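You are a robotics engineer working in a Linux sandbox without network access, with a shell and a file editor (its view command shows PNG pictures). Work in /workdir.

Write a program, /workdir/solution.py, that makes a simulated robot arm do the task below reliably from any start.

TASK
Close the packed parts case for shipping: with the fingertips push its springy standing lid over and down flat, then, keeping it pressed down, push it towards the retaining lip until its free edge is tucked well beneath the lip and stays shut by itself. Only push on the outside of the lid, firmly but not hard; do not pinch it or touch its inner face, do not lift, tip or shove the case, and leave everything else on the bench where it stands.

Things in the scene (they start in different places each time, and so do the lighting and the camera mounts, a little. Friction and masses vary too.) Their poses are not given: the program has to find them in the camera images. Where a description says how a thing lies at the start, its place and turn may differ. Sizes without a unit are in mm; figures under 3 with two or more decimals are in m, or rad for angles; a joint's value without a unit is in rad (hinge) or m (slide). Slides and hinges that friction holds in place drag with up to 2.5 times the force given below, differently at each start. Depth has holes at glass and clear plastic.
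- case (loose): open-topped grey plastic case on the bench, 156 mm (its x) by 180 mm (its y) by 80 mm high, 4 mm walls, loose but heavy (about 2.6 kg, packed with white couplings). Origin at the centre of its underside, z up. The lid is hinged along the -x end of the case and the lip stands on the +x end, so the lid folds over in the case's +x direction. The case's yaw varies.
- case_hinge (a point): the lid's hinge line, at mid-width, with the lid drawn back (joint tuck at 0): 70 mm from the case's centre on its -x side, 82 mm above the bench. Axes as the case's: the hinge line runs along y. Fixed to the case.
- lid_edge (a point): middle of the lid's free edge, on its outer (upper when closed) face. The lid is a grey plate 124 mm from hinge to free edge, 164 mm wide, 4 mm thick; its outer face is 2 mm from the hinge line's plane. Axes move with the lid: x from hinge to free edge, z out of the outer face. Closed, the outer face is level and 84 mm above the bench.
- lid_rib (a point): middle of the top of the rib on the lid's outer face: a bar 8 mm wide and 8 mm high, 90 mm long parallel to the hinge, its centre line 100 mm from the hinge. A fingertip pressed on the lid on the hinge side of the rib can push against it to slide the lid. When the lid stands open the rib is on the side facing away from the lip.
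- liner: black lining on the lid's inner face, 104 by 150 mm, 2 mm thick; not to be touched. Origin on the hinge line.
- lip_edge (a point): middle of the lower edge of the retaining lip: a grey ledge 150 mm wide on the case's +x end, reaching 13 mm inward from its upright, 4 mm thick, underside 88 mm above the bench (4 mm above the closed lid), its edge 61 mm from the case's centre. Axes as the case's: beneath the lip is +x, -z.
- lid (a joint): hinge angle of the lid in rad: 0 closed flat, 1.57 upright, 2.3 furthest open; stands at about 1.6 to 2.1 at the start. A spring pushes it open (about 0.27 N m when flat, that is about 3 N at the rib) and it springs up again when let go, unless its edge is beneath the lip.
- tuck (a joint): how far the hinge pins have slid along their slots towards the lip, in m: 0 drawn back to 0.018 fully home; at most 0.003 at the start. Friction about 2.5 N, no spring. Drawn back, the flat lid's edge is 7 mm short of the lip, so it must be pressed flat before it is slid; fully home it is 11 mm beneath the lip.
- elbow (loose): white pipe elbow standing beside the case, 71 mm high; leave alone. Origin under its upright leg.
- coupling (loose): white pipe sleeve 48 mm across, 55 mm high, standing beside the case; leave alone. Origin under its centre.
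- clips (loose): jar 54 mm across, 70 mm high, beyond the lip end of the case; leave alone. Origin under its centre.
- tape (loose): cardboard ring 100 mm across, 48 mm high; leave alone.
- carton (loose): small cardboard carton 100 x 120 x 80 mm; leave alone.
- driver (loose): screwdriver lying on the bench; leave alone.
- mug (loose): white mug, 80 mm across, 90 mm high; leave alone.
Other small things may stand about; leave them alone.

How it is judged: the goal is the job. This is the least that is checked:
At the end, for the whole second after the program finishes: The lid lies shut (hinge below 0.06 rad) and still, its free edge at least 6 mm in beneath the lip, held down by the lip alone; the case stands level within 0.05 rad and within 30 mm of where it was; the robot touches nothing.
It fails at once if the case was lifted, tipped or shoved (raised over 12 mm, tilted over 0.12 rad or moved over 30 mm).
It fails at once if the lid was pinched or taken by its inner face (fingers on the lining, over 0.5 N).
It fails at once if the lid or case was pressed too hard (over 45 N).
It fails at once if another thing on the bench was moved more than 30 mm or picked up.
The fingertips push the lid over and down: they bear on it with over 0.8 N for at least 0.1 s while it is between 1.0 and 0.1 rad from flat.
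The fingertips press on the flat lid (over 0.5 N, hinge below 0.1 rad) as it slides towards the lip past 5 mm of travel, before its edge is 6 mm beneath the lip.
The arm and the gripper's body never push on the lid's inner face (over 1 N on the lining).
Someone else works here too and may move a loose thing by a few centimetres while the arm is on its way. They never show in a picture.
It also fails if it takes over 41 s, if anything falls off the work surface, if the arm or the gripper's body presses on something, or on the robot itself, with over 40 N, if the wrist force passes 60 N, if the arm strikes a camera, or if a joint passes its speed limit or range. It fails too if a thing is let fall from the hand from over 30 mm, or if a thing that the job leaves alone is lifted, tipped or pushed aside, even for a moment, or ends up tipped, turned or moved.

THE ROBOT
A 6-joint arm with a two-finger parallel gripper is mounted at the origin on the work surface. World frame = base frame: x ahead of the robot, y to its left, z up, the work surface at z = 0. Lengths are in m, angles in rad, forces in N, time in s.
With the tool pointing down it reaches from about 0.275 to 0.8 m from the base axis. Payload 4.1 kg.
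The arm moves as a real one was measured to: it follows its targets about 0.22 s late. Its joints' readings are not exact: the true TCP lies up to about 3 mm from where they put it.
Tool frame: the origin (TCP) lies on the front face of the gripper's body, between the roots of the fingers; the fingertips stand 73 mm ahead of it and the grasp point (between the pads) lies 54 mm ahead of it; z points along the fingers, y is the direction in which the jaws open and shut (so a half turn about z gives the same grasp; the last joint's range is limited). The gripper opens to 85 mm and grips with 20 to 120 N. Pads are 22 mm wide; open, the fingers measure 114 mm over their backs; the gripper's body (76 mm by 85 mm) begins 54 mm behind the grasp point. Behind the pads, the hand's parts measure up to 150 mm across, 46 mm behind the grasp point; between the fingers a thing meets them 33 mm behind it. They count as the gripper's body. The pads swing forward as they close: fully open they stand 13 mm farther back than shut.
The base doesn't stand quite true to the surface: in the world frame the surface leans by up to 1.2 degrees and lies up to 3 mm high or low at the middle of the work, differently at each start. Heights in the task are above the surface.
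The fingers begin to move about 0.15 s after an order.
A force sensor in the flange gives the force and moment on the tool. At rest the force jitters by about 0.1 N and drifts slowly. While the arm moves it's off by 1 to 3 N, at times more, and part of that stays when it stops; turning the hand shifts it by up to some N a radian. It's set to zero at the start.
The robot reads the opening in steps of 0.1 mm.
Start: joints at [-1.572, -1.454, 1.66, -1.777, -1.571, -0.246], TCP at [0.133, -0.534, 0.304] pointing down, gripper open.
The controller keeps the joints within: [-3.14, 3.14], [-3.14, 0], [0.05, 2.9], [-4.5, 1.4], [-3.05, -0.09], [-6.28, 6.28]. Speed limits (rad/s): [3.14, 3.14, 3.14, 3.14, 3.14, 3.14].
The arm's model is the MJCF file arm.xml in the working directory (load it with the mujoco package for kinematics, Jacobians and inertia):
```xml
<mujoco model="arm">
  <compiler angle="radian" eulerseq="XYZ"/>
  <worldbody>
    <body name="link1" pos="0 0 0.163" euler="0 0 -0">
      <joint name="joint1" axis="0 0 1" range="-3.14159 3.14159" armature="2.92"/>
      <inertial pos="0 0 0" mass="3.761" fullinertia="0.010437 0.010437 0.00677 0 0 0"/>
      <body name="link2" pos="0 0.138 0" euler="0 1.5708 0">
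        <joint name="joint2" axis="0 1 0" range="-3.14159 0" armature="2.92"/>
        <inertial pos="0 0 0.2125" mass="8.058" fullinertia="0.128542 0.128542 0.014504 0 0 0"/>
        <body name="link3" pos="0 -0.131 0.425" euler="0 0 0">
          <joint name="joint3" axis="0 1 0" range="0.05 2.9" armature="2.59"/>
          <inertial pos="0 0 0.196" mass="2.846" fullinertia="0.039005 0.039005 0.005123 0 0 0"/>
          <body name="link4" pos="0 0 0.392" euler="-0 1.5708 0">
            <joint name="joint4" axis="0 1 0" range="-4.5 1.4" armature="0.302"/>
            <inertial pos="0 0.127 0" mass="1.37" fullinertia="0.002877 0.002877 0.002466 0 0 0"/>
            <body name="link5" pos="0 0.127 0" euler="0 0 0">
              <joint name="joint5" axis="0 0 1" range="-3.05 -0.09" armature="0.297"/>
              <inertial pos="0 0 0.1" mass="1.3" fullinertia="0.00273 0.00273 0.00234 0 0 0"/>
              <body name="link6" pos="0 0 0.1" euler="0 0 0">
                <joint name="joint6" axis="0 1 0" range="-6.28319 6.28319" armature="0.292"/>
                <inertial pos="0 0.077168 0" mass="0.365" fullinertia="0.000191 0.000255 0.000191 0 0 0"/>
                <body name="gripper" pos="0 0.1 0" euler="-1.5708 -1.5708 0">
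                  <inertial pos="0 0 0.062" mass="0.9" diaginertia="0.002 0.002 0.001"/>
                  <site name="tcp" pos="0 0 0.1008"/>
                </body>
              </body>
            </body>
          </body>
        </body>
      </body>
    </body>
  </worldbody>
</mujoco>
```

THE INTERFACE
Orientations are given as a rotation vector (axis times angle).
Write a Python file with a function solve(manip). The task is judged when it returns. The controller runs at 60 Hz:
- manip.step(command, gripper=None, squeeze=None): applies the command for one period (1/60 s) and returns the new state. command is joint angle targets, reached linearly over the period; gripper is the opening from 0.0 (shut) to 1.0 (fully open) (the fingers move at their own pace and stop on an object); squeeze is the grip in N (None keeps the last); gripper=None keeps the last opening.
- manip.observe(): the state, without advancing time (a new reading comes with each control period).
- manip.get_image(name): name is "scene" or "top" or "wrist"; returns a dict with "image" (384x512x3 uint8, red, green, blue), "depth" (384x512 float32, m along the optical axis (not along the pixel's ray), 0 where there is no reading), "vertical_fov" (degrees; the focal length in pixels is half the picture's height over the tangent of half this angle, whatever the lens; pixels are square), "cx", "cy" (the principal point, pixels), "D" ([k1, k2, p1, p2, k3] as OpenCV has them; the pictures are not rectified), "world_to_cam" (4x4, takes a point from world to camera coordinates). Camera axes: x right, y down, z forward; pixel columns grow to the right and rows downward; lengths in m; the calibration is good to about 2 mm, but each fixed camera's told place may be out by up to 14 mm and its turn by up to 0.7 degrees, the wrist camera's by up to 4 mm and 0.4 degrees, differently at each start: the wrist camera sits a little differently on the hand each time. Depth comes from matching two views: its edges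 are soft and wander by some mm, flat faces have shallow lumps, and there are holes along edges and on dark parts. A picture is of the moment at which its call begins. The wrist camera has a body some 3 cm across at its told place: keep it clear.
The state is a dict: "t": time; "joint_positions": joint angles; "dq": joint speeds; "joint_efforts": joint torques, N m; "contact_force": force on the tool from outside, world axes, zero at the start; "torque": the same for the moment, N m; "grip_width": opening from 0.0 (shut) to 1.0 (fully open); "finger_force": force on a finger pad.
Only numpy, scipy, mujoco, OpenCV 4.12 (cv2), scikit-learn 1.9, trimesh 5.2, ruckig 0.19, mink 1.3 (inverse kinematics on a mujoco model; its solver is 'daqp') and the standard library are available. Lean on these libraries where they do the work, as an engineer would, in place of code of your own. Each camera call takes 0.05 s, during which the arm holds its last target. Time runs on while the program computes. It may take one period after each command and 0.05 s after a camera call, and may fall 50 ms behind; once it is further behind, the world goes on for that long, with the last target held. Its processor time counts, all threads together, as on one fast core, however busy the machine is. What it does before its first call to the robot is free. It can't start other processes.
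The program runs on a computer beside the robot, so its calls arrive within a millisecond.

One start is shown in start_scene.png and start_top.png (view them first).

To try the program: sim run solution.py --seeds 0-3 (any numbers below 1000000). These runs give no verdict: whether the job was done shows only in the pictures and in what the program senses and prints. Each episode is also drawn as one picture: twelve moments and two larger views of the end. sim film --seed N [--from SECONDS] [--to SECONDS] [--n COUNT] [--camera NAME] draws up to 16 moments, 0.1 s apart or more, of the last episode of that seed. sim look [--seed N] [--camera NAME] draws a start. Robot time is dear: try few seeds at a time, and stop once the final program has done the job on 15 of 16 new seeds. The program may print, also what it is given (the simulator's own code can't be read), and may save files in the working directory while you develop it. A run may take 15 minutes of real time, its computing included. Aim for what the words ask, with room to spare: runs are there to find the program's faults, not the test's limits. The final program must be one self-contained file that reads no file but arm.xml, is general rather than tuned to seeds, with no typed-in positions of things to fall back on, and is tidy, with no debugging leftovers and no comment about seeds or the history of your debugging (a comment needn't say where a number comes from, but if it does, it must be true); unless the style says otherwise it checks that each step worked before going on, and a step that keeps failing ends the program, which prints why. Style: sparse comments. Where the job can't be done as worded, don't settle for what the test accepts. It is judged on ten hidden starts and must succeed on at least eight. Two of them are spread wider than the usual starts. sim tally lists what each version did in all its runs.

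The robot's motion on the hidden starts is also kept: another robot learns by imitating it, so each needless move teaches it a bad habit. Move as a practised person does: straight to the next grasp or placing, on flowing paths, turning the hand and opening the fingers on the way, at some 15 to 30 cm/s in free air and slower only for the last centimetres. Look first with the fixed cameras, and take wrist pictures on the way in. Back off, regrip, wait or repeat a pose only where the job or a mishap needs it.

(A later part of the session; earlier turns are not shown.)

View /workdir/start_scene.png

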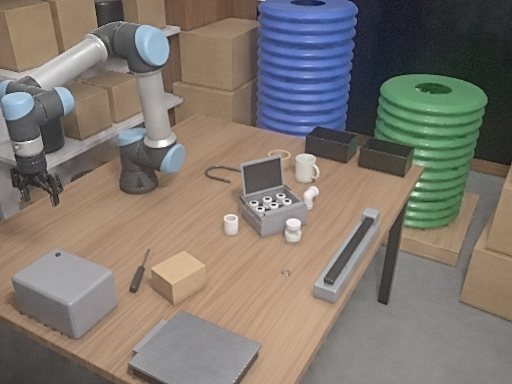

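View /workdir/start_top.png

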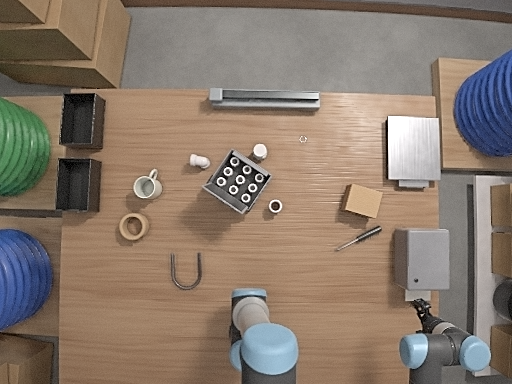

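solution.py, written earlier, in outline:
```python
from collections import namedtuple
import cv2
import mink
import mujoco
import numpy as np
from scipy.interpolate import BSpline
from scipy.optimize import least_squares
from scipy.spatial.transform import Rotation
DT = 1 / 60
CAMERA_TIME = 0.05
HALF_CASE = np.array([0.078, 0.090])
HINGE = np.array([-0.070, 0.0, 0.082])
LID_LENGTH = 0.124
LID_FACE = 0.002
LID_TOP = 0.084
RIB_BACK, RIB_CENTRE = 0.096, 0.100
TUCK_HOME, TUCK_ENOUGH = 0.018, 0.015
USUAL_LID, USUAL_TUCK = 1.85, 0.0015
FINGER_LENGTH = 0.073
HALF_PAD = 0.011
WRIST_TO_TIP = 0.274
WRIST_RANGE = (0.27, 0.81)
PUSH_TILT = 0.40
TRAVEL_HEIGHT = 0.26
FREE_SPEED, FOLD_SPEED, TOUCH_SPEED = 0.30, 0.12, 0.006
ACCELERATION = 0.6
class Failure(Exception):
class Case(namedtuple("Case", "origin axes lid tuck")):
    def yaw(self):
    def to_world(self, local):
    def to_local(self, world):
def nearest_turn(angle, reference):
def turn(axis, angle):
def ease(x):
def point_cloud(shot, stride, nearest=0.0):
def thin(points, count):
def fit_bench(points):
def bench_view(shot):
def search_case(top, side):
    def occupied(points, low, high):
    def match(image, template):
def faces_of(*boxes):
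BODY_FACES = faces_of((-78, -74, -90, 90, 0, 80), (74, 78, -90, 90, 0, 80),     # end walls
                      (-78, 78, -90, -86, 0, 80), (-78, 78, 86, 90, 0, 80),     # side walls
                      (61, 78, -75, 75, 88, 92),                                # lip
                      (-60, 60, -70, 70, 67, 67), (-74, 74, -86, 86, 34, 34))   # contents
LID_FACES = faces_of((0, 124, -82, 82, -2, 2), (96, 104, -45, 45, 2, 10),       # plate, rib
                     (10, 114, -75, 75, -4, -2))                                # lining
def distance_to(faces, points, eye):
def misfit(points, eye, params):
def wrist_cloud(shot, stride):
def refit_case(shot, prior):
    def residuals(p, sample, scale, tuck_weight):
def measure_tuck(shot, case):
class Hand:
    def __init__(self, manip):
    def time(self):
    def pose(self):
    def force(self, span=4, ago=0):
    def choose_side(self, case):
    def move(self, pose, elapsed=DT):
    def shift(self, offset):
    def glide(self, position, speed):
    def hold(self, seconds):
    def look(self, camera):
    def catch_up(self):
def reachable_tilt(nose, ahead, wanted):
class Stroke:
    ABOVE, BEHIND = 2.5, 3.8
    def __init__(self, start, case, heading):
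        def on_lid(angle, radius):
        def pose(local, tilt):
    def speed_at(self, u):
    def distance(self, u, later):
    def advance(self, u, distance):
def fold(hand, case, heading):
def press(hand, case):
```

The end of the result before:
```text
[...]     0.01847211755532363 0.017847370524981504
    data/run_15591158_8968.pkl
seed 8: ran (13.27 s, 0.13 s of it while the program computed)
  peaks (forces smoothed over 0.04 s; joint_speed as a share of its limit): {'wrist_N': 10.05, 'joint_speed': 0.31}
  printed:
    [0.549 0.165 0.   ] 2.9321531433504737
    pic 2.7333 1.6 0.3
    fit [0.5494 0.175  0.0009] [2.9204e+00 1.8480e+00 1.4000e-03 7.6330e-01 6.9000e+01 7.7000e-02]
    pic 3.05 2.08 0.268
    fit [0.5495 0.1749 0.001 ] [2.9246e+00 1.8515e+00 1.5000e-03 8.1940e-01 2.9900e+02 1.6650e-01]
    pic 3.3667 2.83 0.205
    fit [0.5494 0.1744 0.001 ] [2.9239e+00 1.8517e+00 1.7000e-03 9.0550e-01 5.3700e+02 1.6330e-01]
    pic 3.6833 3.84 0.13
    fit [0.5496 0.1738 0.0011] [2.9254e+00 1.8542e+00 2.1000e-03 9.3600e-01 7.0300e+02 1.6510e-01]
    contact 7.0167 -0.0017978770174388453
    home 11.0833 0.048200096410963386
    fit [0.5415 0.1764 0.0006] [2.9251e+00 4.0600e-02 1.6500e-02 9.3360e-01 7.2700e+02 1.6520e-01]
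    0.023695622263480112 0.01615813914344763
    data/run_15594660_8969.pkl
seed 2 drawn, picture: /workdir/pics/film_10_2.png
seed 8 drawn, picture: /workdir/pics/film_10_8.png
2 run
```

```bash
cd /workdir; cat > v4.py <<'E'
import pickle,glob,sys,numpy as np,mujoco,cv2
np.set_printoptions(precision=1,suppress=True,linewidth=150,floatmode='fixed')
m=mujoco.MjModel.from_xml_path('arm.xml');D=mujoco.MjData(m)
def load(f):
    log,shots,case=pickle.load(open(f,'rb'));o,A=case[:2]
    def nose(q):
        D.qpos[:]=q;mujoco.mj_kinematics(m,D);R=D.site_xmat[0].reshape(3,3)
        return (D.site_xpos[0]+.073*R[:,2]+.011*R[:,0]*sg-o)@A*1000
    sg=1;nose(log[-1][0]);sg=np.sign(D.site_xmat[0].reshape(3,3)[:,0]@A[:,0])
    t=np.array([s['t'] for c,s in log]);C=np.array([nose(c) for c,s in log]);P=np.array([nose(s['joint_positions']) for c,s in log]);F=np.array([s['contact_force'] for c,s in log])@A
    return t,C,P,F
if __name__=='__main__':
  for f in sys.argv[2:]:
    t,C,P,F=load(f);print(f);n=int(sys.argv[1])
    i0=np.argmax(P[:,2]<185)
    for i in range(i0,len(t)-n,n): print(f'{t[i]:.2f}',C[i],P[i],f'r={np.hypot(P[i,0]+70,P[i,2]-82):.1f}',F[i:i+n].mean(0),F[i:i+n].std(0))
E
python v4.py 5 data/run_*
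```

View /workdir/pics/film_10_8.png

```text
data/run_15591158_8968.pkl
3.02 [-93.9   0.0 167.3] [-108.7   -3.0  184.9] r=110.0 [-1.0  0.8  0.4] [0.4 0.5 0.2]
3.10 [-83.9   0.0 166.4] [-103.6   -1.6  177.5] r=101.2 [-0.8  1.5  0.4] [0.4 0.3 0.5]
3.18 [-74.1   0.0 166.5] [-96.7  -0.9 172.4] r=94.3 [-1.1  0.2  0.2] [0.5 0.6 0.4]
3.27 [-64.4   0.0 166.4] [-88.3  -0.6 169.6] r=89.5 [-1.2  0.5  0.4] [0.5 0.4 0.6]
3.35 [-54.6   0.0 165.5] [-79.3  -0.4 168.2] r=86.7 [-1.8  0.9  0.9] [0.5 0.4 0.2]
3.43 [-44.9   0.0 163.3] [-70.0  -0.3 167.3] r=85.3 [-2.9  1.3  1.1] [0.4 0.6 0.3]
3.52 [-35.4   0.0 160.0] [-60.4  -0.3 166.2] r=84.7 [-1.7  1.8  1.5] [0.6 0.5 0.4]
3.60 [-26.5   0.0 155.6] [-50.9  -0.3 164.3] r=84.5 [-2.6  0.2  1.4] [0.3 0.6 0.7]
3.68 [-18.2   0.0 150.0] [-41.4  -0.3 161.6] r=84.6 [-2.5  0.4  3.3] [0.3 0.8 0.5]
3.77 [-10.9   0.0 143.2] [-32.2  -0.3 157.9] r=84.8 [-2.6  2.3  3.9] [0.5 0.3 0.6]
3.85 [ -4.6   0.0 135.5] [-23.6  -0.3 153.0] r=84.8 [-1.7  1.7  4.6] [0.2 0.5 0.4]
3.93 [  0.6   0.0 126.9] [-15.7  -0.4 146.9] r=84.6 [0.1 2.2 3.8] [0.3 0.4 0.4]
4.02 [  4.7   0.0 117.6] [ -8.9  -0.3 139.8] r=84.1 [1.1 0.7 3.1] [1.0 0.5 0.5]
4.10 [  7.7   0.0 107.7] [ -3.0  -0.3 131.8] r=83.5 [-0.9  0.8  4.4] [1.1 0.6 0.6]
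4.18 [ 9.3  0.0 99.2] [  1.8  -0.3 123.0] r=82.7 [0.5 1.7 4.7] [1.6 0.2 0.5]
4.27 [10.0  0.0 93.5] [  5.4  -0.3 114.0] r=81.9 [2.9 1.7 4.0] [0.4 0.4 0.3]
4.35 [10.4  0.0 90.6] [  7.9  -0.2 105.8] r=81.4 [1.7 1.1 3.9] [0.4 0.4 0.2]
4.43 [10.4  0.0 90.0] [ 9.3 -0.2 99.3] r=81.2 [2.0 2.0 4.1] [0.6 0.5 0.3]
4.52 [10.4  0.0 89.5] [10.1 -0.1 95.1] r=81.2 [2.3 1.3 4.7] [0.7 0.3 0.5]
4.60 [10.4  0.0 89.0] [10.5 -0.1 92.6] r=81.2 [3.0 0.8 4.3] [0.2 0.3 0.1]
4.68 [10.4  0.0 88.5] [10.7 -0.1 91.2] r=81.3 [3.1 0.6 4.4] [0.4 0.5 0.3]
4.77 [10.4  0.0 88.0] [10.8 -0.1 90.2] r=81.3 [3.3 1.3 3.7] [0.1 0.1 0.2]
4.85 [10.4  0.0 87.5] [10.9 -0.1 89.5] r=81.2 [3.2 0.9 3.9] [0.2 0.2 0.2]
4.93 [10.4  0.0 87.0] [10.9 -0.1 88.8] r=81.2 [2.8 0.9 3.7] [0.1 0.2 0.4]
5.02 [10.4  0.0 86.5] [10.9 -0.1 88.3] r=81.2 [2.5 1.3 3.4] [0.3 0.3 0.3]
5.10 [10.4  0.0 86.0] [10.9 -0.1 87.8] r=81.1 [2.8 0.7 3.6] [0.2 0.1 0.2]
5.18 [10.4  0.0 85.5] [10.9 -0.1 87.2] r=81.1 [2.5 0.9 3.9] [0.2 0.2 0.2]
5.27 [10.4  0.0 85.0] [10.9 -0.1 86.8] r=81.1 [2.4 1.0 4.0] [0.2 0.3 0.3]
5.35 [10.4  0.0 84.5] [10.9 -0.1 86.3] r=81.0 [1.8 1.2 4.3] [0.2 0.2 0.3]
5.43 [10.4  0.0 84.0] [10.9 -0.1 85.8] r=81.0 [1.9 1.2 4.3] [0.2 0.3 0.2]
5.52 [10.4  0.0 83.5] [10.9 -0.1 85.3] r=81.0 [1.7 1.2 4.5] [0.2 0.2 0.2]
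5.60 [10.4  0.0 83.0] [10.9 -0.1 84.8] r=81.0 [2.1 1.1 4.3] [0.2 0.3 0.2]
5.68 [10.4  0.0 82.5] [10.9 -0.1 84.3] r=81.0 [2.5 0.6 5.3] [0.2 0.2 0.6]
5.77 [10.4  0.0 82.0] [10.9 -0.1 83.8] r=81.0 [0.8 0.8 9.0] [0.6 0.3 1.0]
5.85 [11.0 -0.1 83.4] [11.0 -0.1 83.5] r=81.0 [-1.1  0.9 11.3] [0.6 0.3 0.2]
5.93 [11.0 -0.1 83.4] [11.0 -0.1 83.4] r=81.0 [-2.3  1.3  9.8] [0.1 0.1 0.5]
6.02 [11.0 -0.1 83.4] [11.1 -0.2 83.6] r=81.1 [-2.9  1.5  8.5] [0.2 0.2 0.4]
6.10 [11.0 -0.1 83.4] [11.1 -0.2 83.7] r=81.1 [-2.6  1.6  7.6] [0.1 0.1 0.1]
6.18 [11.0 -0.1 83.4] [11.1 -0.2 83.7] r=81.1 [-2.4  1.5  7.2] [0.2 0.2 0.1]
6.27 [11.0 -0.1 83.4] [11.1 -0.2 83.8] r=81.1 [-2.2  1.3  6.9] [0.2 0.1 0.2]
6.35 [11.0 -0.1 83.4] [11.1 -0.2 83.8] r=81.1 [-2.4  1.4  7.0] [0.2 0.1 0.1]
6.43 [11.2 -0.1 83.4] [11.1 -0.2 83.8] r=81.1 [-2.5  1.2  6.9] [0.2 0.1 0.2]
6.52 [12.2 -0.1 83.4] [11.1 -0.2 83.8] r=81.2 [-3.0  1.3  7.0] [0.3 0.1 0.2]
6.60 [13.2 -0.1 83.4] [11.4 -0.2 83.8] r=81.4 [-3.7  1.1  6.6] [0.1 0.2 0.1]
6.68 [14.2 -0.1 83.4] [12.1 -0.2 83.8] r=82.1 [-2.8  1.5  6.1] [0.4 0.2 0.2]
6.77 [15.2 -0.1 83.4] [12.9 -0.2 83.8] r=82.9 [-2.4  1.5  6.3] [0.3 0.3 0.4]
6.85 [16.2 -0.1 83.4] [13.8 -0.2 83.8] r=83.8 [-3.0  1.5  6.8] [0.3 0.2 0.2]
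6.93 [17.2 -0.1 83.4] [14.7 -0.2 83.8] r=84.7 [-3.5  1.4  6.6] [0.1 0.2 0.2]
7.02 [18.2 -0.1 83.4] [15.7 -0.2 83.8] r=85.7 [-3.9  1.0  6.5] [0.3 0.2 0.3]
7.10 [19.2 -0.1 83.4] [16.7 -0.2 83.8] r=86.7 [-3.7  1.3  6.6] [0.3 0.3 0.2]
7.18 [20.2 -0.1 83.4] [17.7 -0.2 83.8] r=87.7 [-4.6  1.2  6.6] [0.2 0.3 0.2]
7.27 [21.2 -0.1 83.4] [18.7 -0.2 83.7] r=88.7 [-4.6  1.1  6.4] [0.4 0.3 0.5]
7.35 [22.2 -0.1 83.4] [19.7 -0.2 83.8] r=89.7 [-4.1  1.9  6.0] [0.4 0.2 0.1]
7.43 [23.2 -0.1 83.4] [20.7 -0.2 83.8] r=90.7 [-3.9  1.4  5.9] [0.2 0.1 0.3]
7.52 [24.2 -0.1 83.4] [21.7 -0.2 83.8] r=91.7 [-3.9  1.0  6.2] [0.4 0.2 0.3]
7.60 [25.2 -0.1 83.4] [22.7 -0.2 83.7] r=92.7 [-3.9  0.8  6.0] [0.2 0.3 0.4]
7.68 [26.2 -0.1 83.4] [23.7 -0.2 83.8] r=93.7 [-3.6  0.8  5.2] [0.1 0.4 0.3]
7.77 [27.2 -0.1 83.4] [24.7 -0.2 83.8] r=94.7 [-4.2  1.2  5.6] [0.3 0.3 0.1]
7.85 [28.2 -0.1 83.4] [25.7 -0.2 83.8] r=95.7 [-4.2  0.7  5.7] [0.3 0.3 0.1]
7.93 [29.2 -0.1 83.4] [26.7 -0.2 83.8] r=96.7 [-3.6  0.5  6.3] [0.3 0.1 0.1]
8.02 [30.2 -0.1 83.4] [27.7 -0.2 83.8] r=97.7 [-3.6  1.4  6.6] [0.3 0.5 0.2]
8.10 [31.2 -0.1 83.4] [28.7 -0.2 83.8] r=98.7 [-5.0  1.0  7.0] [1.9 0.4 0.3]
8.18 [32.2 -0.1 83.4] [29.4 -0.2 83.6] r=99.4 [-9.6  1.0  8.3] [0.2 0.4 0.4]
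8.27 [33.2 -0.1 83.4] [30.3 -0.2 83.6] r=100.3 [-8.8  1.1  7.6] [0.5 0.3 0.3]
8.35 [34.2 -0.1 83.4] [31.3 -0.2 83.6] r=101.3 [-8.0  1.1  7.5] [0.4 0.2 0.2]
8.43 [35.2 -0.1 83.4] [32.3 -0.2 83.6] r=102.3 [-6.9  0.7  7.1] [0.2 0.1 0.2]
8.52 [36.2 -0.1 83.4] [33.3 -0.1 83.6] r=103.3 [-7.7  0.7  6.6] [0.1 0.2 0.5]
8.60 [37.2 -0.1 83.4] [34.3 -0.1 83.6] r=104.3 [-7.5  0.4  6.7] [0.3 0.3 0.3]
8.68 [38.2 -0.1 83.4] [35.3 -0.2 83.6] r=105.3 [-7.2  0.8  6.1] [0.2 0.1 0.5]
8.77 [39.2 -0.1 83.4] [36.3 -0.2 83.6] r=106.3 [-6.8  0.4  6.2] [0.4 0.1 0.5]
8.85 [40.2 -0.1 83.4] [37.3 -0.1 83.6] r=107.3 [-6.6  1.2  6.5] [0.3 0.2 0.5]
8.93 [41.2 -0.1 83.4] [38.3 -0.1 83.6] r=108.3 [-6.7  1.3  5.8] [0.3 0.1 0.3]
9.02 [42.2 -0.1 83.4] [39.3 -0.1 83.6] r=109.3 [-7.0  1.1  5.9] [0.3 0.3 0.3]
9.10 [43.2 -0.1 83.4] [40.3 -0.1 83.6] r=110.4 [-6.7  0.8  5.9] [0.2 0.7 0.5]
9.18 [44.2 -0.1 83.4] [41.3 -0.2 83.6] r=111.4 [-6.5  0.8  5.2] [0.2 0.2 0.2]
9.27 [45.2 -0.1 83.4] [42.3 -0.1 83.6] r=112.4 [-6.4  0.7  5.3] [0.3 0.2 0.1]
9.35 [46.2 -0.1 83.4] [43.4 -0.1 83.6] r=113.4 [-6.7  1.3  5.8] [0.4 0.3 0.2]
9.43 [47.2 -0.1 83.4] [44.4 -0.1 83.6] r=114.4 [-6.5  1.0  5.7] [0.3 0.3 0.2]
9.52 [48.2 -0.1 83.4] [45.4 -0.2 83.6] r=115.4 [-6.5  0.5  5.5] [0.1 0.3 0.2]
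9.60 [49.2 -0.1 83.4] [46.4 -0.1 83.6] r=116.4 [-6.1  1.0  5.7] [0.4 0.3 0.3]
9.68 [50.2 -0.1 83.4] [47.4 -0.1 83.6] r=117.4 [-5.6  1.1  5.6] [0.3 0.2 0.3]
9.77 [50.9 -0.1 83.6] [48.3 -0.1 83.5] r=118.3 [-12.9   1.1   6.4] [1.6 0.1 0.5]
9.85 [49.5 -0.1 89.1] [48.7 -0.1 83.3] r=118.7 [-11.3   0.8   3.8] [1.0 0.5 2.2]
9.93 [ 46.5  -0.1 100.6] [49.0 -0.1 84.5] r=119.0 [-6.8  0.4 -0.7] [1.4 0.4 1.2]
10.02 [ 42.6  -0.1 115.6] [48.4 -0.1 89.1] r=118.6 [-0.3  1.4 -0.6] [0.8 0.7 0.6]
10.10 [ 38.4  -0.0 131.8] [46.8 -0.1 98.1] r=117.9 [ 0.3  0.3 -1.4] [0.7 0.3 0.6]
10.18 [ 34.5  -0.0 146.9] [ 44.0  -0.2 110.2] r=117.5 [-0.6 -0.2 -0.7] [0.5 0.4 0.4]
10.27 [ 31.5  -0.0 158.3] [ 40.7  -0.2 124.1] r=118.4 [ 0.5  0.6 -1.0] [0.4 0.2 0.5]
10.35 [ 30.0  -0.0 163.8] [ 37.3  -0.2 137.8] r=121.0 [-0.8  0.8  0.1] [0.3 0.7 0.5]
10.43 [ 30.0  -0.0 164.0] [ 34.5  -0.1 149.2] r=124.2 [-1.0  1.0  0.0] [0.3 0.3 0.5]
data/run_15594660_8969.pkl
3.87 [-110.3   -0.2  165.7] [-123.3    2.8  184.6] r=115.6 [-7.3 -1.6 -1.9] [0.4 0.7 0.3]
3.95 [-100.1   -0.1  164.4] [-119.1    1.2  176.3] r=106.3 [-6.3 -1.7 -1.8] [0.7 0.6 0.4]
4.03 [-90.2  -0.0 164.9] [-112.7    0.4  170.7] r=98.4 [-5.4 -2.4 -1.7] [0.3 0.3 0.6]
4.12 [-80.6   0.0 165.7] [-104.6    0.1  167.7] r=92.4 [-7.0 -1.3 -1.7] [0.4 0.6 0.3]
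4.20 [-70.8   0.0 166.4] [-95.7  -0.0 166.6] r=88.4 [-6.3 -1.3 -1.6] [0.8 0.4 0.3]
4.28 [-60.9   0.0 166.1] [-86.3  -0.1 166.4] r=86.0 [-7.2 -1.6 -1.6] [0.5 0.5 0.6]
4.37 [-51.0   0.0 164.7] [-76.7  -0.1 166.4] r=84.7 [-6.7 -2.0 -1.0] [0.8 0.9 0.2]
4.45 [-41.3   0.0 162.1] [-67.0  -0.1 166.1] r=84.1 [-7.3 -0.6 -0.8] [0.7 0.5 0.3]
4.53 [-32.0   0.0 158.4] [-57.4  -0.1 164.9] r=83.9 [-6.8 -1.5  0.1] [0.7 0.5 0.6]
4.62 [-23.3   0.0 153.6] [-47.9  -0.2 162.9] r=83.8 [-7.4 -2.2  0.1] [0.3 0.5 0.3]
4.70 [-15.4   0.0 147.5] [-38.7  -0.2 159.8] r=83.8 [-6.7 -1.8 -0.2] [0.3 0.9 0.7]
4.78 [ -8.5   0.0 140.3] [-29.9  -0.3 155.6] r=83.9 [-6.8 -2.5  1.8] [0.1 0.4 1.3]
4.87 [ -2.6   0.0 132.2] [-21.7  -0.3 150.2] r=83.6 [-6.0 -2.1  3.4] [0.8 0.5 0.6]
4.95 [  2.1   0.0 123.2] [-14.4  -0.4 143.6] r=83.0 [-4.8 -1.2  2.7] [0.5 1.0 0.2]
5.03 [  5.9   0.0 113.7] [ -8.0  -0.4 136.0] r=82.2 [-4.2 -1.4  3.0] [0.3 0.3 0.4]
5.12 [  8.3   0.0 104.0] [ -2.6  -0.4 127.5] r=81.3 [-4.1 -0.9  3.1] [0.8 0.6 0.3]
5.20 [ 9.5  0.0 96.6] [  1.7  -0.4 118.4] r=80.4 [-3.8 -1.8  3.3] [0.7 0.7 0.7]
5.28 [10.1  0.0 92.0] [  5.0  -0.4 109.6] r=79.9 [-2.1 -1.6  3.0] [0.7 0.6 0.7]
5.37 [10.3  0.0 90.3] [  7.4  -0.3 102.1] r=79.9 [-2.8 -1.2  3.0] [0.8 0.6 0.6]
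5.45 [10.3  0.0 89.9] [ 8.8 -0.3 96.8] r=80.2 [-4.9 -2.3  2.6] [0.4 0.5 0.3]
5.53 [10.3  0.0 89.4] [ 9.5 -0.2 93.6] r=80.3 [-5.5 -2.7  2.5] [0.3 0.6 0.4]
5.62 [10.3  0.0 88.9] [ 9.8 -0.2 91.8] r=80.4 [-5.6 -2.2  3.0] [0.2 0.2 0.4]
5.70 [10.3  0.0 88.4] [ 9.9 -0.2 90.7] r=80.4 [-6.0 -2.3  2.5] [0.1 0.1 0.2]
5.78 [10.3  0.0 87.9] [10.0 -0.2 89.8] r=80.4 [-6.2 -2.6  3.1] [0.2 0.4 0.2]
5.87 [10.3  0.0 87.4] [10.1 -0.2 89.1] r=80.4 [-5.4 -2.3  3.7] [0.1 0.3 0.1]
5.95 [10.3  0.0 86.9] [10.1 -0.2 88.6] r=80.4 [-5.6 -2.1  4.0] [0.2 0.2 0.1]
6.03 [10.3  0.0 86.4] [10.1 -0.2 88.0] r=80.4 [-4.9 -1.7  3.6] [0.2 0.3 0.2]
6.12 [10.3  0.0 85.9] [10.2 -0.2 87.5] r=80.4 [-5.4 -1.9  3.5] [0.2 0.2 0.2]
6.20 [10.3  0.0 85.4] [10.2 -0.2 87.0] r=80.3 [-4.7 -2.1  3.4] [0.3 0.2 0.1]
6.28 [10.3  0.0 84.9] [10.2 -0.2 86.5] r=80.4 [-4.5 -3.0  3.7] [0.2 0.6 0.2]
6.37 [10.3  0.0 84.4] [10.2 -0.2 85.9] r=80.3 [-4.2 -2.8  3.6] [0.1 0.3 0.3]
6.45 [10.3  0.0 83.9] [10.3 -0.2 85.4] r=80.3 [-4.5 -2.5  3.8] [0.2 0.3 0.1]
6.53 [10.3  0.0 83.4] [10.3 -0.2 84.9] r=80.3 [-3.9 -2.0  3.5] [0.3 0.2 0.1]
6.62 [10.3  0.0 82.9] [10.3 -0.2 84.4] r=80.3 [-3.5 -2.3  3.4] [0.2 0.3 0.2]
6.70 [10.3  0.0 82.4] [10.3 -0.2 83.9] r=80.4 [-3.5 -2.5  3.4] [0.1 0.1 0.2]
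6.78 [10.3  0.0 81.9] [10.4 -0.2 83.4] r=80.4 [-3.3 -2.5  3.4] [0.2 0.1 0.1]
6.87 [10.3  0.0 81.4] [10.4 -0.2 82.9] r=80.4 [-3.3 -2.8  4.3] [0.3 0.1 0.7]
6.95 [10.3  0.0 80.9] [10.4 -0.2 82.4] r=80.4 [-2.4 -2.7  7.3] [0.2 0.1 0.7]
7.03 [10.3 -0.3 82.0] [10.2 -0.3 82.2] r=80.2 [-2.0 -3.0  9.3] [0.2 0.2 0.3]
7.12 [10.3 -0.3 82.0] [10.1 -0.3 82.0] r=80.1 [-1.9 -2.4  8.9] [0.2 0.3 0.5]
7.20 [10.3 -0.3 82.0] [10.1 -0.4 82.2] r=80.1 [-2.5 -1.6  7.2] [0.4 0.1 0.5]
7.28 [10.3 -0.3 82.0] [10.1 -0.4 82.3] r=80.1 [-3.0 -1.6  6.1] [0.1 0.1 0.1]
7.37 [10.3 -0.3 82.0] [10.1 -0.4 82.4] r=80.1 [-3.0 -1.2  6.1] [0.2 0.1 0.1]
7.45 [10.3 -0.3 82.0] [10.1 -0.4 82.4] r=80.1 [-3.2 -1.5  5.8] [0.1 0.1 0.2]
7.53 [10.3 -0.3 82.0] [10.1 -0.4 82.4] r=80.1 [-3.2 -1.3  6.0] [0.2 0.2 0.1]
7.62 [10.3 -0.3 82.0] [10.1 -0.4 82.4] r=80.1 [-3.2 -1.2  5.9] [0.1 0.1 0.2]
7.70 [11.1 -0.3 82.0] [10.1 -0.4 82.4] r=80.1 [-4.0 -1.5  5.9] [0.6 0.2 0.2]
7.78 [12.1 -0.3 82.0] [10.2 -0.4 82.4] r=80.2 [-7.2 -1.6  5.0] [0.9 0.2 0.4]
7.87 [13.1 -0.3 82.0] [10.4 -0.4 82.6] r=80.4 [-8.4 -1.6  4.1] [0.1 0.2 0.2]
7.95 [14.1 -0.3 82.0] [11.1 -0.4 82.5] r=81.1 [-8.3 -1.8  4.5] [0.2 0.2 0.2]
8.03 [15.1 -0.3 82.0] [12.0 -0.4 82.5] r=82.0 [-8.1 -1.2  4.6] [0.4 0.4 0.3]
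8.12 [16.1 -0.3 82.0] [12.9 -0.4 82.5] r=82.9 [-7.9 -1.1  4.3] [0.3 0.2 0.2]
8.20 [17.1 -0.3 82.0] [13.9 -0.4 82.6] r=83.9 [-8.3 -1.5  3.8] [0.2 0.4 0.5]
8.28 [18.1 -0.3 82.0] [14.9 -0.4 82.6] r=84.9 [-8.6 -2.2  3.8] [0.3 0.2 0.4]
8.37 [19.1 -0.3 82.0] [15.9 -0.4 82.5] r=85.9 [-8.7 -2.3  3.6] [0.2 0.1 0.3]
8.45 [20.1 -0.3 82.0] [16.9 -0.4 82.6] r=86.9 [-8.0 -2.5  3.9] [0.2 0.1 0.2]
8.53 [21.1 -0.3 82.0] [17.9 -0.4 82.5] r=87.9 [-8.0 -1.7  4.2] [0.3 0.4 0.3]
8.62 [22.1 -0.3 82.0] [18.9 -0.4 82.6] r=88.9 [-8.6 -2.2  4.3] [0.2 0.3 0.4]
8.70 [23.1 -0.3 82.0] [19.9 -0.4 82.6] r=89.9 [-8.5 -2.8  4.1] [0.4 0.3 0.1]
8.78 [24.1 -0.3 82.0] [20.9 -0.4 82.5] r=90.9 [-8.3 -2.9  3.8] [0.2 0.3 0.2]
8.87 [25.1 -0.3 82.0] [21.9 -0.4 82.5] r=91.9 [-8.6 -3.3  3.6] [0.2 0.4 0.2]
8.95 [26.1 -0.3 82.0] [22.9 -0.4 82.6] r=92.9 [-9.4 -2.6  4.0] [0.2 0.4 0.1]
9.03 [27.1 -0.3 82.0] [23.9 -0.4 82.5] r=93.9 [-9.3 -2.1  3.7] [0.2 0.2 0.4]
9.12 [28.1 -0.3 82.0] [24.9 -0.4 82.6] r=94.9 [-9.3 -1.9  3.8] [0.5 0.3 0.1]
9.20 [29.1 -0.3 82.0] [25.9 -0.4 82.6] r=95.9 [-8.1 -2.2  3.6] [0.4 0.4 0.1]
9.28 [30.1 -0.3 82.0] [26.9 -0.4 82.6] r=96.9 [-8.4 -2.5  3.8] [0.3 0.4 0.2]
9.37 [31.1 -0.3 82.0] [27.9 -0.4 82.5] r=97.9 [-8.7 -2.0  3.8] [0.5 0.1 0.5]
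9.45 [32.1 -0.3 82.0] [28.9 -0.3 82.5] r=98.9 [-7.6 -2.2  3.3] [0.2 0.2 0.2]
9.53 [33.1 -0.3 82.0] [29.8 -0.3 82.5] r=99.8 [-8.2 -2.4  3.2] [0.6 0.2 0.3]
9.62 [34.1 -0.3 82.0] [30.8 -0.3 82.5] r=100.8 [-8.6 -1.6  3.8] [0.3 0.1 0.3]
9.70 [35.1 -0.3 82.0] [31.9 -0.3 82.5] r=101.9 [-9.0 -1.3  4.0] [0.4 0.2 0.3]
9.78 [36.1 -0.3 82.0] [32.8 -0.3 82.5] r=102.8 [-9.0 -1.4  4.3] [0.3 0.3 0.3]
9.87 [37.1 -0.3 82.0] [33.9 -0.3 82.5] r=103.9 [-8.9 -1.8  3.7] [0.3 0.3 0.2]
9.95 [38.1 -0.3 82.0] [34.9 -0.3 82.5] r=104.9 [-8.6 -1.4  3.5] [0.3 0.3 0.3]
10.03 [39.1 -0.3 82.0] [35.9 -0.3 82.5] r=105.9 [-7.8 -1.4  3.7] [0.2 0.2 0.4]
10.12 [40.1 -0.3 82.0] [36.9 -0.3 82.5] r=106.9 [-7.9 -1.4  3.6] [0.3 0.3 0.2]
10.20 [41.1 -0.3 82.0] [37.9 -0.3 82.5] r=107.9 [-8.7 -1.4  3.9] [0.3 0.3 0.3]
10.28 [42.1 -0.3 82.0] [38.9 -0.3 82.5] r=108.9 [-9.2 -1.4  3.6] [0.2 0.1 0.6]
10.37 [43.1 -0.3 82.0] [39.9 -0.3 82.5] r=109.9 [-8.6 -1.5  3.4] [0.2 0.2 0.3]
10.45 [44.1 -0.3 82.0] [40.9 -0.3 82.5] r=110.9 [-8.6 -1.4  3.3] [0.1 0.2 0.4]
10.53 [45.1 -0.3 82.0] [41.9 -0.3 82.5] r=111.9 [-11.6  -1.7   2.6] [1.5 0.2 0.3]
10.62 [46.1 -0.3 82.0] [42.6 -0.3 82.6] r=112.6 [-12.0  -2.0   3.0] [0.3 0.2 0.2]
10.70 [47.1 -0.3 82.0] [43.6 -0.3 82.6] r=113.6 [-12.2  -1.5   2.3] [0.3 0.3 0.3]
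10.78 [48.1 -0.3 82.0] [44.6 -0.3 82.6] r=114.6 [-12.3  -1.5   2.2] [0.3 0.5 0.2]
10.87 [49.1 -0.3 82.0] [45.6 -0.3 82.6] r=115.6 [-12.0  -1.0   1.8] [0.4 0.1 0.3]
10.95 [50.1 -0.3 82.0] [46.6 -0.3 82.6] r=116.6 [-11.8  -1.8   2.7] [0.2 0.6 0.1]
11.03 [51.1 -0.3 82.0] [47.6 -0.3 82.6] r=117.6 [-11.8  -1.4   2.2] [0.1 0.3 0.5]
11.12 [51.5 -0.3 82.7] [48.6 -0.3 82.6] r=118.6 [-11.7  -2.0   1.6] [0.3 0.3 0.1]
11.20 [49.7 -0.2 89.3] [49.6 -0.2 82.7] r=119.6 [-10.8  -2.5   0.3] [0.1 0.4 0.3]
11.28 [ 46.5  -0.2 101.4] [49.9 -0.2 84.4] r=119.9 [-9.1 -1.6 -0.8] [1.8 0.8 1.7]
11.37 [ 42.5  -0.2 116.6] [49.2 -0.1 89.3] r=119.5 [-4.6 -1.3 -1.8] [0.8 0.9 0.5]
11.45 [ 38.3  -0.1 132.6] [47.1 -0.2 98.4] r=118.2 [-5.4 -1.3 -1.5] [0.7 0.4 0.5]
11.53 [ 34.4  -0.1 147.4] [ 43.7  -0.3 110.6] r=117.3 [-5.4 -2.0 -0.3] [0.3 0.5 0.9]
11.62 [ 31.4  -0.0 158.5] [ 39.9  -0.3 124.5] r=117.8 [-5.3 -2.0 -0.8] [0.6 0.8 0.7]
11.70 [ 30.0  -0.0 163.8] [ 36.2  -0.3 138.1] r=120.1 [-4.8 -1.6  0.5] [0.2 0.3 0.3]
11.78 [ 30.0  -0.0 164.0] [ 33.3  -0.2 149.2] r=123.3 [-5.1 -1.0  0.7] [0.5 0.4 0.3]
```

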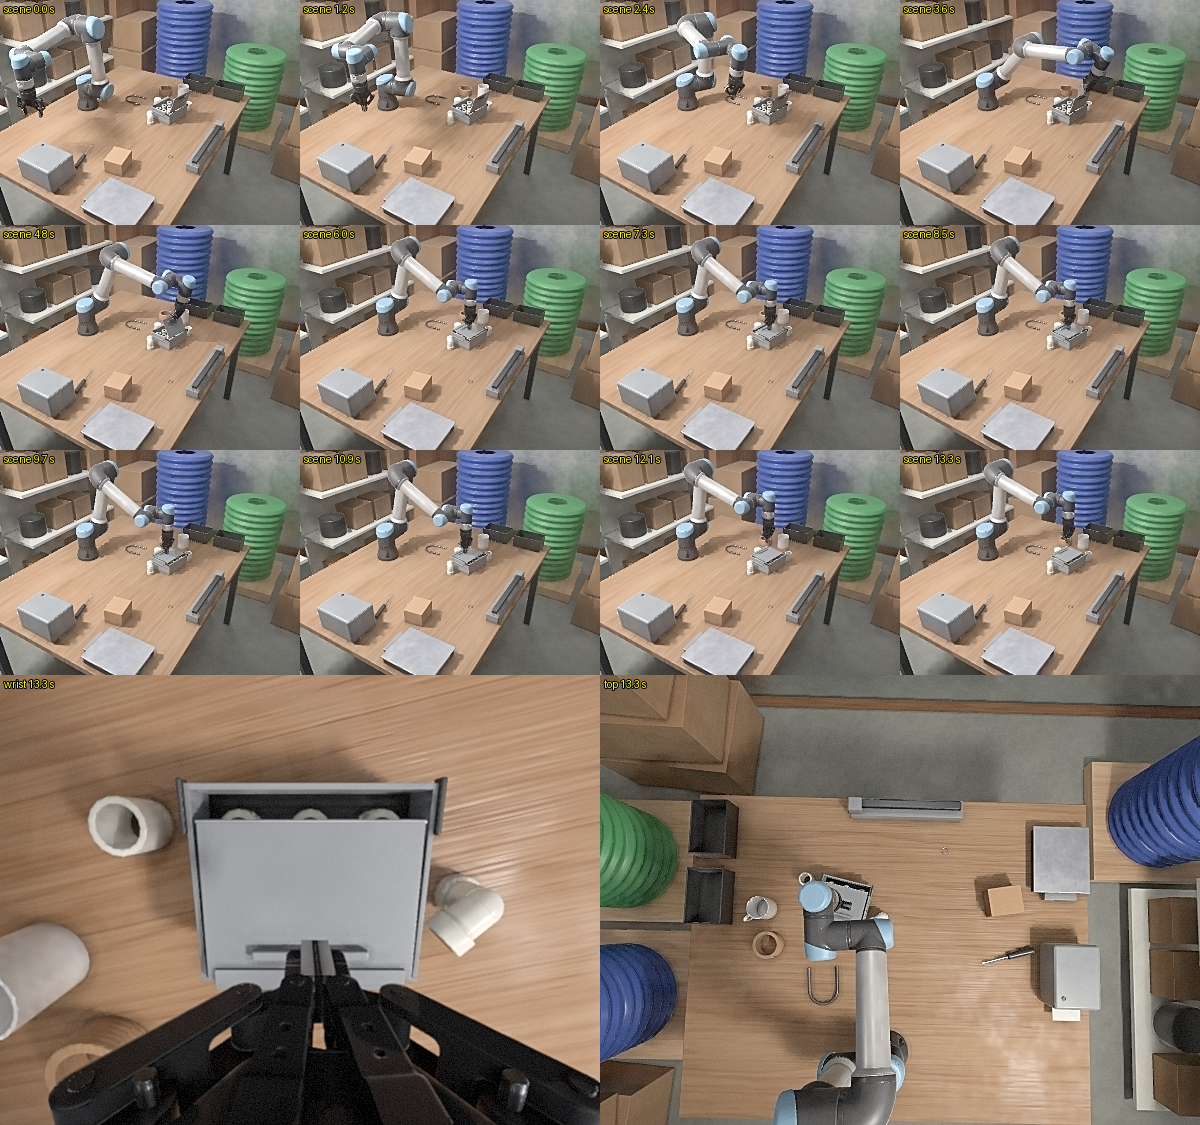

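```bash
cd /workdir; cat > t5.py <<'E'
from solution import *
import pickle,glob
np.set_printoptions(precision=4,suppress=True,linewidth=150)
m=mujoco.MjModel.from_xml_path('arm.xml');D=mujoco.MjData(m)
for f in sorted(glob.glob('data/run_*')):
    log,shots,_=pickle.load(open(f,'rb'));print(f)
    for n,s,sh in shots[2:]:
        D.qpos[:]=s['joint_positions'];mujoco.mj_kinematics(m,D);R=D.site_xmat[0].reshape(3,3);p=D.site_xpos[0]
        P=(point_cloud(sh,1)-p)@R;Q=P[(abs(P-[.011,0,.052])<[.008,.012,.011]).all(1)]
        print(s['t'],(np.linalg.inv(sh['world_to_cam'])[:3,3]-p)@R,len(Q),np.percentile(Q[:,0],[25,50,75,90])*1000)
E
python t5.py
```

```text
data/run_15591158_8968.pkl
1.95 [ 0.0682 -0.0085 -0.07  ] 665 [5.9861 6.4831 6.7961 7.0184]
2.2833 [ 0.0682 -0.0085 -0.0699] 710 [6.0295 6.5182 6.8029 7.0204]
2.6167 [ 0.0682 -0.0085 -0.07  ] 718 [5.7871 6.4928 6.7795 7.0084]
10.5667 [ 0.0682 -0.0085 -0.07  ] 677 [5.9756 6.4346 6.7524 6.9553]
data/run_15594660_8969.pkl
2.7333 [ 0.0682 -0.0085 -0.0699] 887 [4.7351 8.115  8.472  8.7289]
3.05 [ 0.0682 -0.0085 -0.07  ] 904 [4.5699 7.8438 8.377  8.6688]
3.3667 [ 0.0682 -0.0085 -0.07  ] 819 [4.9311 8.1608 8.5466 8.7681]
3.6833 [ 0.0682 -0.0085 -0.0699] 934 [4.6143 7.9137 8.4222 8.7173]
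11.9167 [ 0.0682 -0.0085 -0.07  ] 905 [4.6863 7.9314 8.3384 8.6102]
```

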